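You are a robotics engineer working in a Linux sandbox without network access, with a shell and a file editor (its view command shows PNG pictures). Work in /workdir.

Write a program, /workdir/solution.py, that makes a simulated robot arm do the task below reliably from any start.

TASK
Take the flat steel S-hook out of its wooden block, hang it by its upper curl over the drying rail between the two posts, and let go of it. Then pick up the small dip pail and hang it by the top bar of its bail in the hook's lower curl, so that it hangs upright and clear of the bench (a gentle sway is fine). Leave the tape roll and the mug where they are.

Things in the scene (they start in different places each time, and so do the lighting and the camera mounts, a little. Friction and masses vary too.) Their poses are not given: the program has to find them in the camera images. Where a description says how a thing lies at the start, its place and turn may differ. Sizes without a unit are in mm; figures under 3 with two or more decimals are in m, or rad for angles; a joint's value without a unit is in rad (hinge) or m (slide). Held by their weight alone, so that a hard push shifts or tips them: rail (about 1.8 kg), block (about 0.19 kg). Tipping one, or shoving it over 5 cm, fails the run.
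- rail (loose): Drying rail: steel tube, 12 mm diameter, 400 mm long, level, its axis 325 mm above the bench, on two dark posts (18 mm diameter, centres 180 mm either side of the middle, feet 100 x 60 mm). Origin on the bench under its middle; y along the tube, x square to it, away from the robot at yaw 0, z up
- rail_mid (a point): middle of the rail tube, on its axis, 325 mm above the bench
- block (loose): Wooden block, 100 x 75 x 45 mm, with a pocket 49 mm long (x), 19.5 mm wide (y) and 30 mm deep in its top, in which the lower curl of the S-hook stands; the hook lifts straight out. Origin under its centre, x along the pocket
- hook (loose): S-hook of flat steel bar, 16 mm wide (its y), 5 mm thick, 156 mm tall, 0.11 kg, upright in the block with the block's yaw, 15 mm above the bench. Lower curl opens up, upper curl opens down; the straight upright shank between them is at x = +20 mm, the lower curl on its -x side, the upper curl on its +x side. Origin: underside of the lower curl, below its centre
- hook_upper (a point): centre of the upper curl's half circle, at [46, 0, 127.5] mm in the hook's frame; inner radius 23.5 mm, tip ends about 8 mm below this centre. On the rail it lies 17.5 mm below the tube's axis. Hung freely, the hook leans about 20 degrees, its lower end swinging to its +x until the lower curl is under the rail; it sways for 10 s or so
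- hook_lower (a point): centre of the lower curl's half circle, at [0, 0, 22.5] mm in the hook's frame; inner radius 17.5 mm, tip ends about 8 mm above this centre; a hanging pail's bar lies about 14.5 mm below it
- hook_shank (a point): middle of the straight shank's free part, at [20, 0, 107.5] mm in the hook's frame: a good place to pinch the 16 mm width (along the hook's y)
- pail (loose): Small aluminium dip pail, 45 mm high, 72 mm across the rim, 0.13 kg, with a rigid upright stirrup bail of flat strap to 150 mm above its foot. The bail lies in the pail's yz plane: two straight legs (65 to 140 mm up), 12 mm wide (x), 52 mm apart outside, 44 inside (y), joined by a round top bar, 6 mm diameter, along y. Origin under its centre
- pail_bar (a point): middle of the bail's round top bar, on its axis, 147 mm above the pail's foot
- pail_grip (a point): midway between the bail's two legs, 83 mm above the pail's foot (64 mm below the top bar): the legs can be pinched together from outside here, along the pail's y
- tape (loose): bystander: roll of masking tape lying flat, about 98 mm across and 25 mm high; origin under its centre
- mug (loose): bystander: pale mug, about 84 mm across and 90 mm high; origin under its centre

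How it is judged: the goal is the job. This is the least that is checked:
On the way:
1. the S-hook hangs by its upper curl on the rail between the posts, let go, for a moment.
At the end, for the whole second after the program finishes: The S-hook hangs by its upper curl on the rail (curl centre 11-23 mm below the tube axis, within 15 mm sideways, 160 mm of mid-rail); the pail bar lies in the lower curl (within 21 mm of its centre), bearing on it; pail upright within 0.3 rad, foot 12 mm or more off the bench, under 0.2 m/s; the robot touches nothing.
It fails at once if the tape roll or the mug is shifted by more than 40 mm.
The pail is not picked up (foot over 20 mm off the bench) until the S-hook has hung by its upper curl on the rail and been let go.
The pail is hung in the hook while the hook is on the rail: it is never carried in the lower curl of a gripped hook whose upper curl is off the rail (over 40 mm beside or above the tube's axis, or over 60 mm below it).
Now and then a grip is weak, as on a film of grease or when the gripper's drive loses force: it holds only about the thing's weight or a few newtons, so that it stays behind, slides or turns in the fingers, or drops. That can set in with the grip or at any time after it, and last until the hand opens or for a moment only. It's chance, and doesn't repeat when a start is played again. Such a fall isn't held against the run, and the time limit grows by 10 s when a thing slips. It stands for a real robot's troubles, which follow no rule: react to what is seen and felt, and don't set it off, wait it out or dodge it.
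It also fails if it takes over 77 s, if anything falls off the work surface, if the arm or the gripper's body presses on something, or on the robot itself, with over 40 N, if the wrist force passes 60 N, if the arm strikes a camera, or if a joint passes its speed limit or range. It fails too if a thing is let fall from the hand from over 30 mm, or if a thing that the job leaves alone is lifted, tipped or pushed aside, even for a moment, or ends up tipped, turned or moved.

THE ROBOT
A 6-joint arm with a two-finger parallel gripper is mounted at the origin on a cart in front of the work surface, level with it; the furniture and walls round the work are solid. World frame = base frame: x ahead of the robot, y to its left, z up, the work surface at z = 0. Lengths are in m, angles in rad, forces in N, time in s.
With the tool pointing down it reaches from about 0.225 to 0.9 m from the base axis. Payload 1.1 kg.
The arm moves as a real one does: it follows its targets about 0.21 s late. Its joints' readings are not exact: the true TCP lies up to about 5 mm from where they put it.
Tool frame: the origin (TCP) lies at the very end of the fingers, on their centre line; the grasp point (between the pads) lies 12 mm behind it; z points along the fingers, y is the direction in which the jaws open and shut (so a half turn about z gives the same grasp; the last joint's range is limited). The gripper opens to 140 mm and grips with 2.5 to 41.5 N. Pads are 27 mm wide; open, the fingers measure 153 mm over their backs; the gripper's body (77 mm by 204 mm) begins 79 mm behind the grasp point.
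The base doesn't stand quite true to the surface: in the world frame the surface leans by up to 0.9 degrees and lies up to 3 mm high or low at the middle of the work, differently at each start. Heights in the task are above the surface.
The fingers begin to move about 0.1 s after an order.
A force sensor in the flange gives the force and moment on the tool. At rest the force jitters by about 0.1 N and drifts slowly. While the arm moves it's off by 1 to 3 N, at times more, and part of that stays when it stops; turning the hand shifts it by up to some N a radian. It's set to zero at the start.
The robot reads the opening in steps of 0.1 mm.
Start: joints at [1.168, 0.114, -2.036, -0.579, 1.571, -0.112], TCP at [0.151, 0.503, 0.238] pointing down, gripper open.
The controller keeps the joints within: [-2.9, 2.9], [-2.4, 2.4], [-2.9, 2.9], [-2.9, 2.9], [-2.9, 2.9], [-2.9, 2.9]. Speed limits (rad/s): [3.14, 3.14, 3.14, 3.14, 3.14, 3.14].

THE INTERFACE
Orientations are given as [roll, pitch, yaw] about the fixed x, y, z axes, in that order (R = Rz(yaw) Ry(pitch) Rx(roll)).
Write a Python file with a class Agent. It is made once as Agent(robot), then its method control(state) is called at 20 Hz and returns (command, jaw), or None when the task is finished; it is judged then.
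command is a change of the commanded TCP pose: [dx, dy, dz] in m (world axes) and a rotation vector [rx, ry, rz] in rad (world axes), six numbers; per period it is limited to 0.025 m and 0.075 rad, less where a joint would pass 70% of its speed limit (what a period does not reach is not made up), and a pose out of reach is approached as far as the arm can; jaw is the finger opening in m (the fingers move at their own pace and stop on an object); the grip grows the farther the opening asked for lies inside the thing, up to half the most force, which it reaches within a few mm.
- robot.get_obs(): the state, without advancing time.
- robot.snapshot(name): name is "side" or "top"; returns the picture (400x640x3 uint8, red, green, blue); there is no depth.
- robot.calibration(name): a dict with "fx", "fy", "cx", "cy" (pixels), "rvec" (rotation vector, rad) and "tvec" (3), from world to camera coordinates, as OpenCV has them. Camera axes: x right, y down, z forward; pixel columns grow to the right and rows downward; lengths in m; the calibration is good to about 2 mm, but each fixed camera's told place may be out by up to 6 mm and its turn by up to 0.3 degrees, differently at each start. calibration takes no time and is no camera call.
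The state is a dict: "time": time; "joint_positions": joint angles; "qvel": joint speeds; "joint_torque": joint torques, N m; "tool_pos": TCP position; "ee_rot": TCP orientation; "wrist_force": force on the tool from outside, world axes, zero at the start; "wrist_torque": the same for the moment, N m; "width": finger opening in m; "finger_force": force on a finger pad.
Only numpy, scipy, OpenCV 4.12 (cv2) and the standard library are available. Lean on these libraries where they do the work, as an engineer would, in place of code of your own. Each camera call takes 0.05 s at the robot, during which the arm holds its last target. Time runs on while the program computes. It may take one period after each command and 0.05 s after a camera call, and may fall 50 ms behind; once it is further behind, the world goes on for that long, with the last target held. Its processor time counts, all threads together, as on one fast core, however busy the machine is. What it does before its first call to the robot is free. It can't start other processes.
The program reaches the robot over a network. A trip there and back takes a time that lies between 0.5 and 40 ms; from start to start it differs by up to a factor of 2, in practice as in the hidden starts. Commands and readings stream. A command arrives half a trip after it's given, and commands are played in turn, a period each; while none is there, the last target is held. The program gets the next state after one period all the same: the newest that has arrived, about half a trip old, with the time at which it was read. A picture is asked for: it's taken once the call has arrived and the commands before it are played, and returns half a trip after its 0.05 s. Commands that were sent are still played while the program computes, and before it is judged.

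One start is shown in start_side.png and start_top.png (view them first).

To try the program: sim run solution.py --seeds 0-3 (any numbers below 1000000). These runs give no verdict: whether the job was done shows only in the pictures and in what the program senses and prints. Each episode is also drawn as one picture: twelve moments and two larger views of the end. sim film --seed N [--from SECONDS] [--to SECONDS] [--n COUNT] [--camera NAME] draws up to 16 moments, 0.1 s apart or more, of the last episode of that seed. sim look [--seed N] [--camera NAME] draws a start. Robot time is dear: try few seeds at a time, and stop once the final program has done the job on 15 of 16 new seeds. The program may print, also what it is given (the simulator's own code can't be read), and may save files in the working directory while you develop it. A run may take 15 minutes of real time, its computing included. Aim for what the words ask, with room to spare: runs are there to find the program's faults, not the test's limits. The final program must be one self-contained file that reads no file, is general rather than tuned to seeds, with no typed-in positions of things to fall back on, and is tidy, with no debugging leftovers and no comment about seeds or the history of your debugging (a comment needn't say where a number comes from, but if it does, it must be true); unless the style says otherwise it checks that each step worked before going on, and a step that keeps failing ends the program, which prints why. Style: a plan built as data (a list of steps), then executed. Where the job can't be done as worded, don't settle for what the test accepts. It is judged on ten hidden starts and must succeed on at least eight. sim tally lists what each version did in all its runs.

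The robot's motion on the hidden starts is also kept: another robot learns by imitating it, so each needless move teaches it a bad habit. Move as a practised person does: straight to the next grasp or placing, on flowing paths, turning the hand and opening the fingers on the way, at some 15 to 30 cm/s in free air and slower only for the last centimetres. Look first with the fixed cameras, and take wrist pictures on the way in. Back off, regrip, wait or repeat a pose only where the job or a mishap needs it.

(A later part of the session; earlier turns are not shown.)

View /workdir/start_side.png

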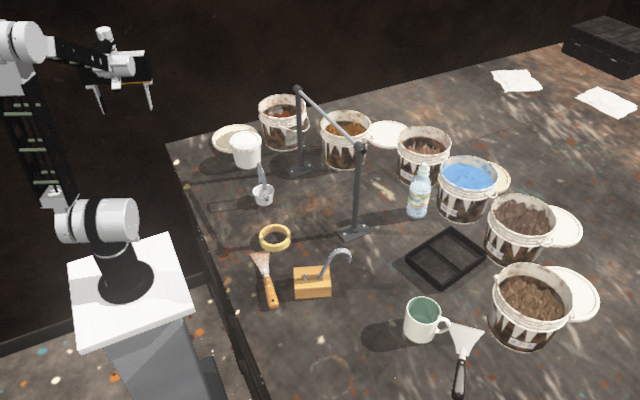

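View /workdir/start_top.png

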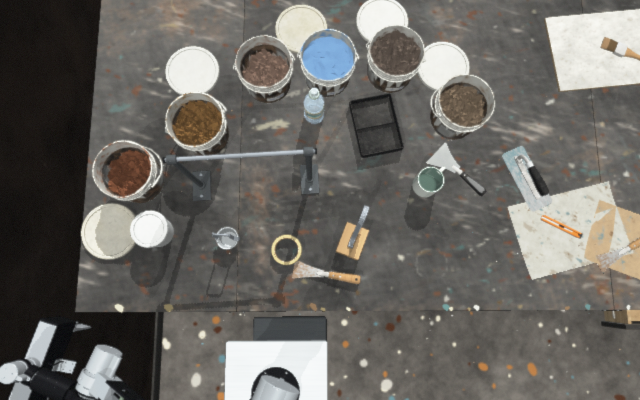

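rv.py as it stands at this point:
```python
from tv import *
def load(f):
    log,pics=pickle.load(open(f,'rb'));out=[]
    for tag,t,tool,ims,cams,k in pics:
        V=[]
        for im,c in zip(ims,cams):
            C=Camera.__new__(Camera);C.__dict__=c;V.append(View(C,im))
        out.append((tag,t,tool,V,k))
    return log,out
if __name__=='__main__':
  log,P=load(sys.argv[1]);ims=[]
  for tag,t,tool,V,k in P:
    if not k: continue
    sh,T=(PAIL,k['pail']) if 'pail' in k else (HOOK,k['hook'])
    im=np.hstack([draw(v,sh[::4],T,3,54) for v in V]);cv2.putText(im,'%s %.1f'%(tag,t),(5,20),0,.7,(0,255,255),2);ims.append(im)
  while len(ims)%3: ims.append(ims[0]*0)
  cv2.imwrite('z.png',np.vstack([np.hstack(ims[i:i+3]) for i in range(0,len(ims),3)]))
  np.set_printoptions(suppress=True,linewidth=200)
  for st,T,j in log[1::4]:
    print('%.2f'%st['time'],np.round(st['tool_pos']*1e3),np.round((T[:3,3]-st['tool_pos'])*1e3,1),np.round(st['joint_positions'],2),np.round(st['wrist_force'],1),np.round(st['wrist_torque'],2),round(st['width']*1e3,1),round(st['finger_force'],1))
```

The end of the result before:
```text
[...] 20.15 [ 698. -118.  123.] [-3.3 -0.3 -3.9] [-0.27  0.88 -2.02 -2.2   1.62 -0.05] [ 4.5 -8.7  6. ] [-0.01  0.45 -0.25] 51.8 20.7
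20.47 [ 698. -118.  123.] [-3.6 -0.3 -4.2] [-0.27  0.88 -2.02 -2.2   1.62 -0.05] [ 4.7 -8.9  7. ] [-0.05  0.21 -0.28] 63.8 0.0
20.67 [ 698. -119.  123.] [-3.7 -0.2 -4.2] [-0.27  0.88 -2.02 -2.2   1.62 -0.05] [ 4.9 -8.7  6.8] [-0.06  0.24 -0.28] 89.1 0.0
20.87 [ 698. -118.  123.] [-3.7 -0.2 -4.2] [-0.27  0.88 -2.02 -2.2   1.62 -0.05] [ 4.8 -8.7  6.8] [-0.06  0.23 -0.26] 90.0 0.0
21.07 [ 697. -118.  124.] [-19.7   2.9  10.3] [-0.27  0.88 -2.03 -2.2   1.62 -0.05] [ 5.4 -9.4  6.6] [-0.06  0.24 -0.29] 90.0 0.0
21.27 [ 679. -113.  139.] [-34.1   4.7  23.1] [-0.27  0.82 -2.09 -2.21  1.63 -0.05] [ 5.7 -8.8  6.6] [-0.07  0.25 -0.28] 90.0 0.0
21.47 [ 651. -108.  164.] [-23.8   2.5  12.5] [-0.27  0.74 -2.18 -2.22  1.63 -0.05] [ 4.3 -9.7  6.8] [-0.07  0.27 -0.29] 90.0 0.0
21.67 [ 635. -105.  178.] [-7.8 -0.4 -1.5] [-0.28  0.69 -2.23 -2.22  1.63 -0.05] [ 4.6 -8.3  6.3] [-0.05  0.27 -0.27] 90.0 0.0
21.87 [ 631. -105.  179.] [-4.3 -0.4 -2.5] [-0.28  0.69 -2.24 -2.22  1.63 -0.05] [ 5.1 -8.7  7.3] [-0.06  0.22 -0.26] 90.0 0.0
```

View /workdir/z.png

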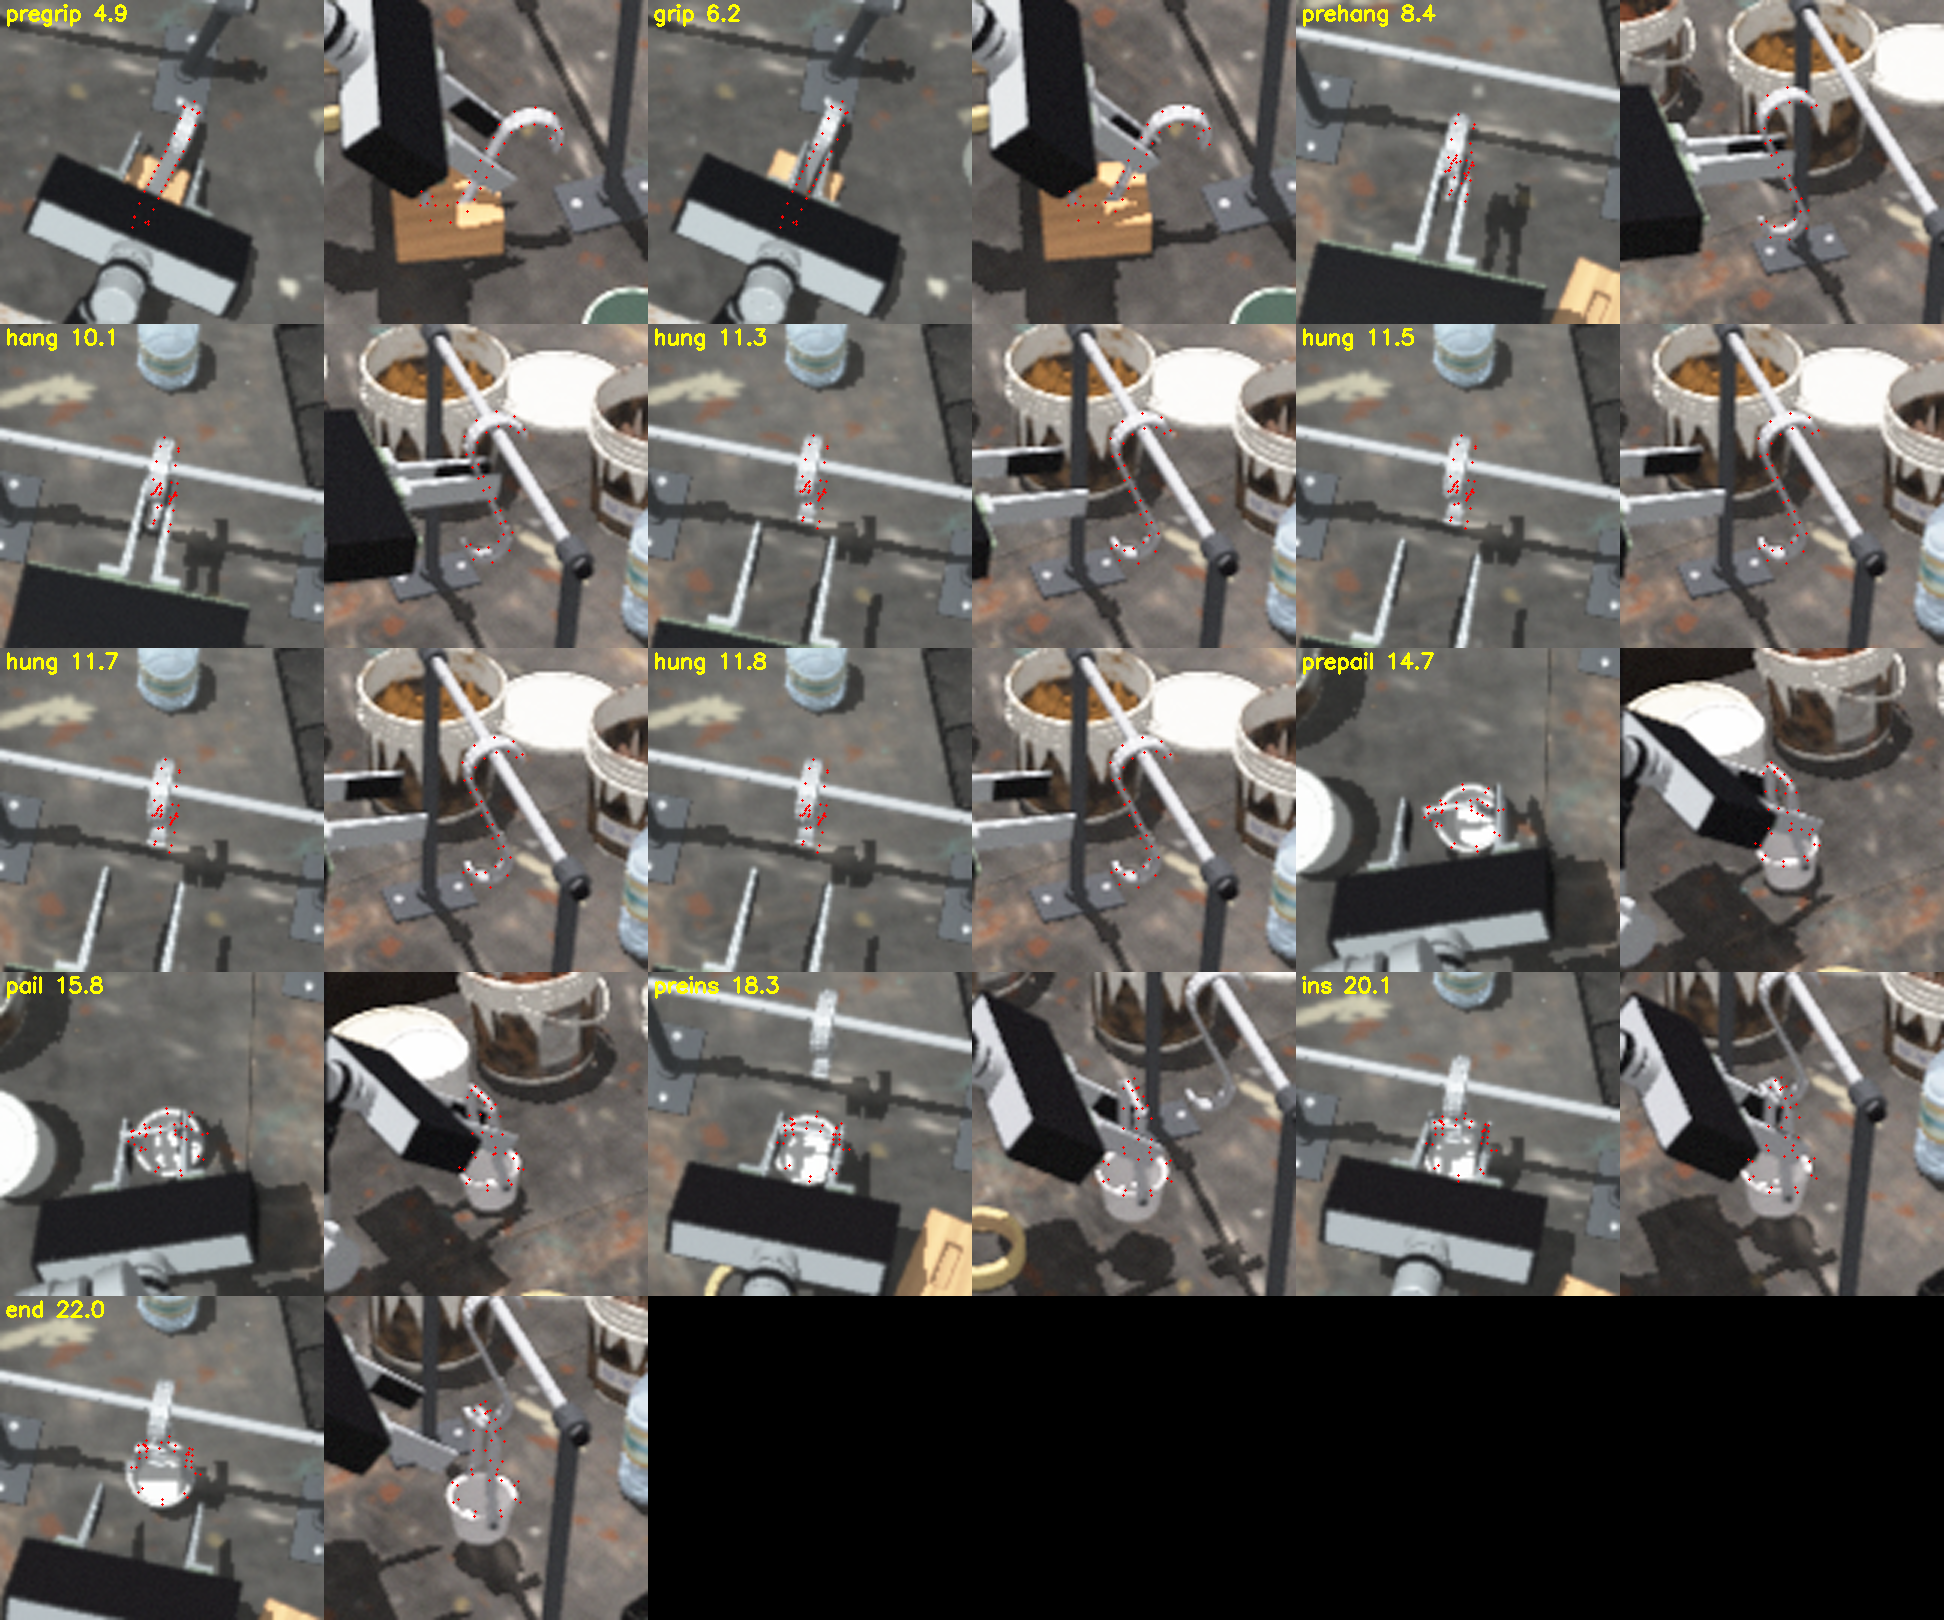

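```bash
cd /workdir; cat > fk.py <<'E'
from rv import *
np.set_printoptions(suppress=True,precision=4,linewidth=200)
log,P=load('data/r000.pkl')
Q=np.array([s['joint_positions'] for s,_,_ in log]);Pp=np.array([s['tool_pos'] for s,_,_ in log]);Rr=Rotation.from_euler('xyz',[s['ee_rot'] for s,_,_ in log]).as_matrix()
rv=lambda a,ax:Rotation.from_rotvec(a[:,None]*ax).as_matrix()
R1=rv(Q[:,0],Z);R2=R1@rv(Q[:,1],Y);R3=R2@rv(-Q[:,2],Y);R4=R3@rv(Q[:,3],Y)
for s5 in(1,-1):
  for s6 in (1,-1):
    R5=R4@rv(s5*(Q[:,4]-np.pi/2),Z); R6=R5@rv(s6*Q[:,5],X)
    M=R6.transpose(0,2,1)@Rr; print(s5,s6,M.std(0).max(),M.mean(0).round(2).tolist())
    if M.std(0).max()<.01: good=R5,R6
R5,R6=good
cols=[np.tile(Z,(len(Q),1)),R1[:,:,0],R1[:,:,1],R2[:,:,2],R2[:,:,0],R3[:,:,2],R3[:,:,0],R4[:,:,2],R4[:,:,0],R5[:,:,0],R5[:,:,1]]
A=np.stack(cols,-1).reshape(-1,len(cols));x=np.linalg.lstsq(A,Pp.ravel(),rcond=None)[0];print(x,np.abs(A@x-Pp.ravel()).max())
for s,_,_ in log[::40]:print(s['joint_torque'])
E
python3 fk.py; sim film --seed 0 --from 13.5 --to 16.5 --n 4
```

```text
1 1 2.8074833402418205e-16 [[0.0, -0.0, 1.0], [0.0, -1.0, -0.0], [1.0, 0.0, -0.0]]
1 -1 0.20364893676774054 [[0.0, -0.0, 1.0], [0.1, -0.97, -0.0], [0.97, 0.1, -0.0]]
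-1 1 0.18786980706278772 [[-0.02, 0.06, 0.98], [-0.0, -0.98, 0.06], [1.0, 0.0, 0.02]]
-1 -1 0.20075610238665573 [[-0.02, 0.06, 0.98], [0.1, -0.95, 0.06], [0.97, 0.1, -0.02]]
[ 0.2455  0.      0.0587  0.4367  0.      0.3802  0.      0.1538  0.      0.233  -0.    ] 9.159339953157541e-16
[  0.0177 -14.6688  10.23    -2.1925  -0.0153   0.0191]
[-1.9503  7.2742  8.1928 -2.9202  0.0929 -0.1961]
[  1.3934 -16.0669   3.9226  -2.5713  -0.0526   0.1297]
[  1.206  -20.5366   3.0936  -1.6403   0.0587   0.0067]
[  1.3083 -17.5854   3.5499  -1.8466  -0.1207   0.1444]
[  1.2701 -18.9977   4.6717  -1.5871  -0.0802   0.1726]
[  1.9761 -14.4204  -0.5137  -1.1768  -0.136    0.0996]
[ -1.4643 -16.4127   0.9781  -1.6987  -0.1163  -0.1663]
[ -1.2258 -20.3633   3.621   -1.8115   0.1424  -0.1731]
[  1.2934 -19.2293   5.7261  -3.0399  -0.0353   0.1255]
[ -1.8339 -14.028    4.4739  -2.2283   0.1305  -0.1331]
picture: /workdir/pics/part_0_0.png
```

View /workdir/pics/part_0_0.png

```bash
cd /workdir; cat > ik.py <<'E'
from rv import *
np.set_printoptions(suppress=True,precision=3,linewidth=200)
def ik(r,z,tilt):
    t=np.radians(tilt);a=np.array([np.sin(t),-np.cos(t)]);up=np.array([np.cos(t),np.sin(t)])
    w=np.array([r,z])+a*.012-.233*a-.1538*up
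    d=w-[0,.2455];c=(d@d-.4367**2-.3802**2)/2/.4367/.3802;e=np.arccos(c)
    q2=np.arctan2(d[0],d[1])-np.arctan2(.3802*np.sin(e),.4367+.3802*c)
    return np.array([q2,-e,np.pi/2-t-q2-e,*w])
for n,r,z in (('hook',.5,.1),('hook',.6,.1),('pail',.43,.092),('pail',.55,.092),('prehang',.53,.29),('hang',.6,.27),('hang',.7,.27),('ins',.53,.16)):
    for tilt in (25,35,45,55,65,75): print(n,r,z,tilt,ik(r,z,tilt))
log,P=load('data/r000.pkl')
for tag,t,tool,V,k in P:
    if tag in('hung','prepail','pail','preins','end'):
        T,q=fit(HOOK,V,k['hook'],[.003,.005,.002,.03,.05,.03],HOOK_UPPER);rel=np.linalg.inv(k['hook'])@T
        print(tag,round(q,2),at(rel,HOOK_UPPER)-HOOK_UPPER,at(rel,HOOK_LOWER)-HOOK_LOWER,Rotation.from_matrix(rel[:3,:3]).as_rotvec()*57.3)
E
python3 ik.py
```

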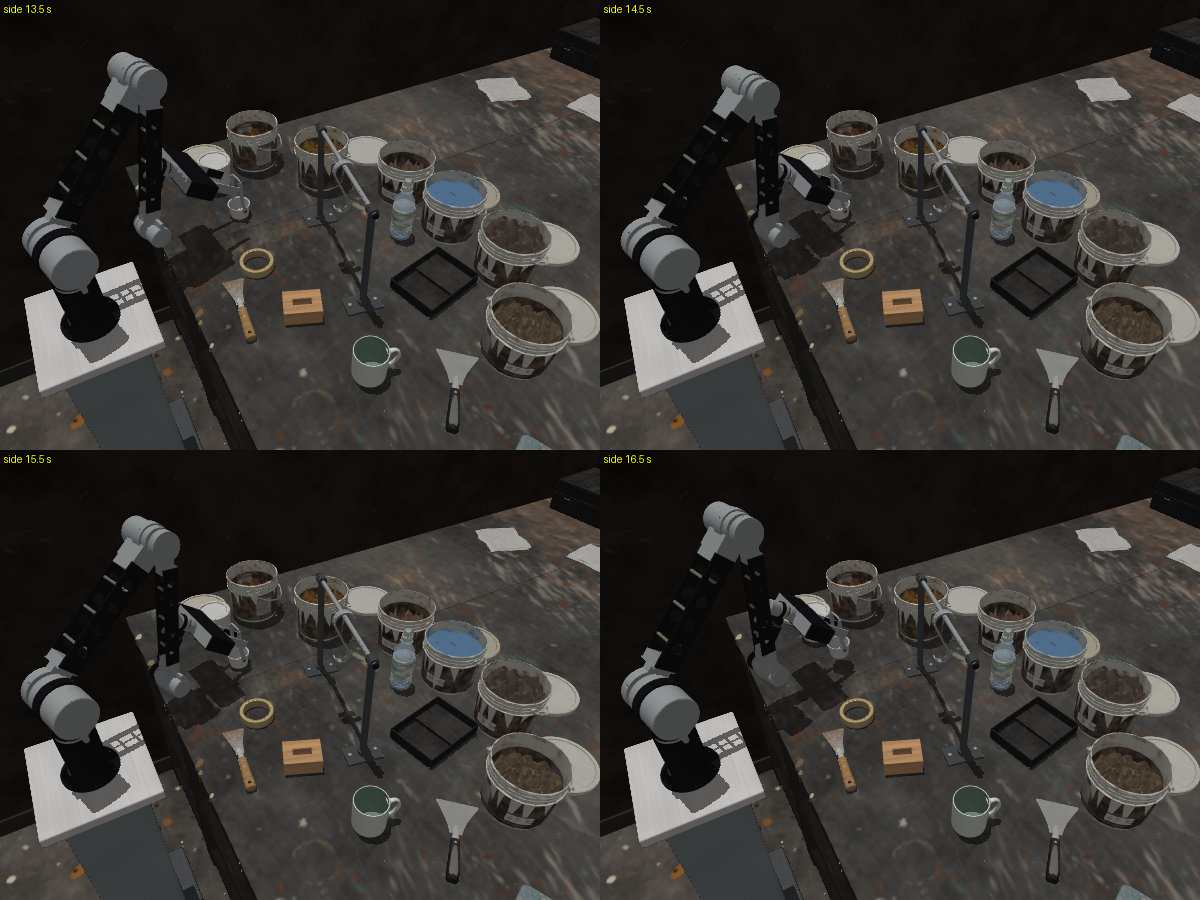

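```text
hook 0.5 0.1 25 [ 0.566 -2.489 -1.92   0.267  0.235]
hook 0.5 0.1 35 [ 0.732 -2.527 -2.299  0.247  0.193]
hook 0.5 0.1 45 [ 0.918 -2.523 -2.655  0.235  0.148]
hook 0.5 0.1 55 [ 1.091 -2.475 -2.955  0.231  0.101]
hook 0.5 0.1 65 [ 1.233 -2.394 -3.19   0.235  0.054]
hook 0.5 0.1 75 [ 1.343 -2.288 -3.369  0.247  0.009]
hook 0.6 0.1 25 [ 0.628 -2.218 -1.711  0.367  0.235]
hook 0.6 0.1 35 [ 0.736 -2.263 -2.039  0.347  0.193]
hook 0.6 0.1 45 [ 0.868 -2.269 -2.352  0.335  0.148]
hook 0.6 0.1 55 [ 1.007 -2.236 -2.632  0.331  0.101]
hook 0.6 0.1 65 [ 1.137 -2.167 -2.868  0.335  0.054]
hook 0.6 0.1 75 [ 1.251 -2.07  -3.059  0.347  0.009]
pail 0.43 0.092 25 [ 0.608 -2.671 -2.145  0.197  0.227]
pail 0.43 0.092 35 [ 0.849 -2.7   -2.589  0.177  0.185]
pail 0.43 0.092 45 [ 1.088 -2.677 -2.979  0.165  0.14 ]
pail 0.43 0.092 55 [ 1.274 -2.609 -3.273  0.161  0.093]
pail 0.43 0.092 65 [ 1.405 -2.512 -3.48   0.165  0.046]
pail 0.43 0.092 75 [ 1.493 -2.396 -3.628  0.177  0.001]
pail 0.55 0.092 25 [ 0.616 -2.354 -1.836  0.317  0.227]
pail 0.55 0.092 35 [ 0.75  -2.393 -2.183  0.297  0.185]
pail 0.55 0.092 45 [ 0.905 -2.391 -2.511  0.285  0.14 ]
pail 0.55 0.092 55 [ 1.058 -2.349 -2.796  0.281  0.093]
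pail 0.55 0.092 65 [ 1.194 -2.273 -3.03   0.285  0.046]
pail 0.55 0.092 75 [ 1.306 -2.17  -3.214  0.297  0.001]
prehang 0.53 0.29 25 [ 0.038 -2.273 -1.177  0.297  0.425]
prehang 0.53 0.29 35 [ 0.093 -2.377 -1.51   0.277  0.383]
prehang 0.53 0.29 45 [ 0.2   -2.454 -1.869  0.265  0.338]
prehang 0.53 0.29 55 [ 0.355 -2.496 -2.24   0.261  0.291]
prehang 0.53 0.29 65 [ 0.532 -2.496 -2.592  0.265  0.244]
prehang 0.53 0.29 75 [ 0.703 -2.453 -2.894  0.277  0.199]
hang 0.6 0.27 25 [ 0.221 -2.125 -1.212  0.367  0.405]
hang 0.6 0.27 35 [ 0.273 -2.221 -1.534  0.347  0.363]
hang 0.6 0.27 45 [ 0.366 -2.286 -1.867  0.335  0.318]
hang 0.6 0.27 55 [ 0.493 -2.316 -2.198  0.331  0.271]
hang 0.6 0.27 65 [ 0.636 -2.306 -2.506  0.335  0.224]
hang 0.6 0.27 75 [ 0.778 -2.258 -2.773  0.347  0.179]
hang 0.7 0.27 25 [ 0.408 -1.85  -1.123  0.467  0.405]
hang 0.7 0.27 35 [ 0.443 -1.945 -1.428  0.447  0.363]
hang 0.7 0.27 45 [ 0.511 -2.009 -1.734  0.435  0.318]
hang 0.7 0.27 55 [ 0.606 -2.036 -2.031  0.431  0.271]
hang 0.7 0.27 65 [ 0.718 -2.025 -2.307  0.435  0.224]
hang 0.7 0.27 75 [ 0.835 -1.977 -2.551  0.447  0.179]
ins 0.53 0.16 25 [ 0.381 -2.398 -1.645  0.297  0.295]
ins 0.53 0.16 35 [ 0.507 -2.462 -2.009  0.277  0.253]
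ins 0.53 0.16 45 [ 0.67  -2.488 -2.373  0.265  0.208]
ins 0.53 0.16 55 [ 0.845 -2.471 -2.705  0.261  0.161]
ins 0.53 0.16 65 [ 1.005 -2.414 -2.982  0.265  0.114]
ins 0.53 0.16 75 [ 1.135 -2.325 -3.199  0.277  0.069]
hung 0.71 [ 0.001  0.006 -0.001] [ 0.003  0.009 -0.002] [ 1.974 -1.379  1.606]
hung 0.71 [ 0.001  0.006 -0.001] [ 0.002  0.008 -0.001] [ 1.733 -0.477  1.396]
hung 0.72 [ 0.002  0.006 -0.002] [ 0.005  0.009 -0.003] [ 1.789 -1.683  1.212]
hung 0.72 [ 0.001  0.006 -0.002] [ 0.005  0.009 -0.003] [ 1.929 -1.803  1.42 ]
prepail 0.71 [ 0.001  0.006 -0.001] [ 0.004  0.009 -0.003] [ 1.936 -1.419  1.233]
pail 0.71 [ 0.001  0.006 -0.001] [ 0.004  0.009 -0.002] [ 1.95  -1.432  1.31 ]
preins 0.71 [ 0.001  0.006 -0.001] [ 0.004  0.009 -0.003] [ 1.943 -1.468  1.344]
end 0.67 [ 0.002  0.007 -0.001] [ 0.005  0.012 -0.002] [ 3.117 -1.446  0.72 ]
```

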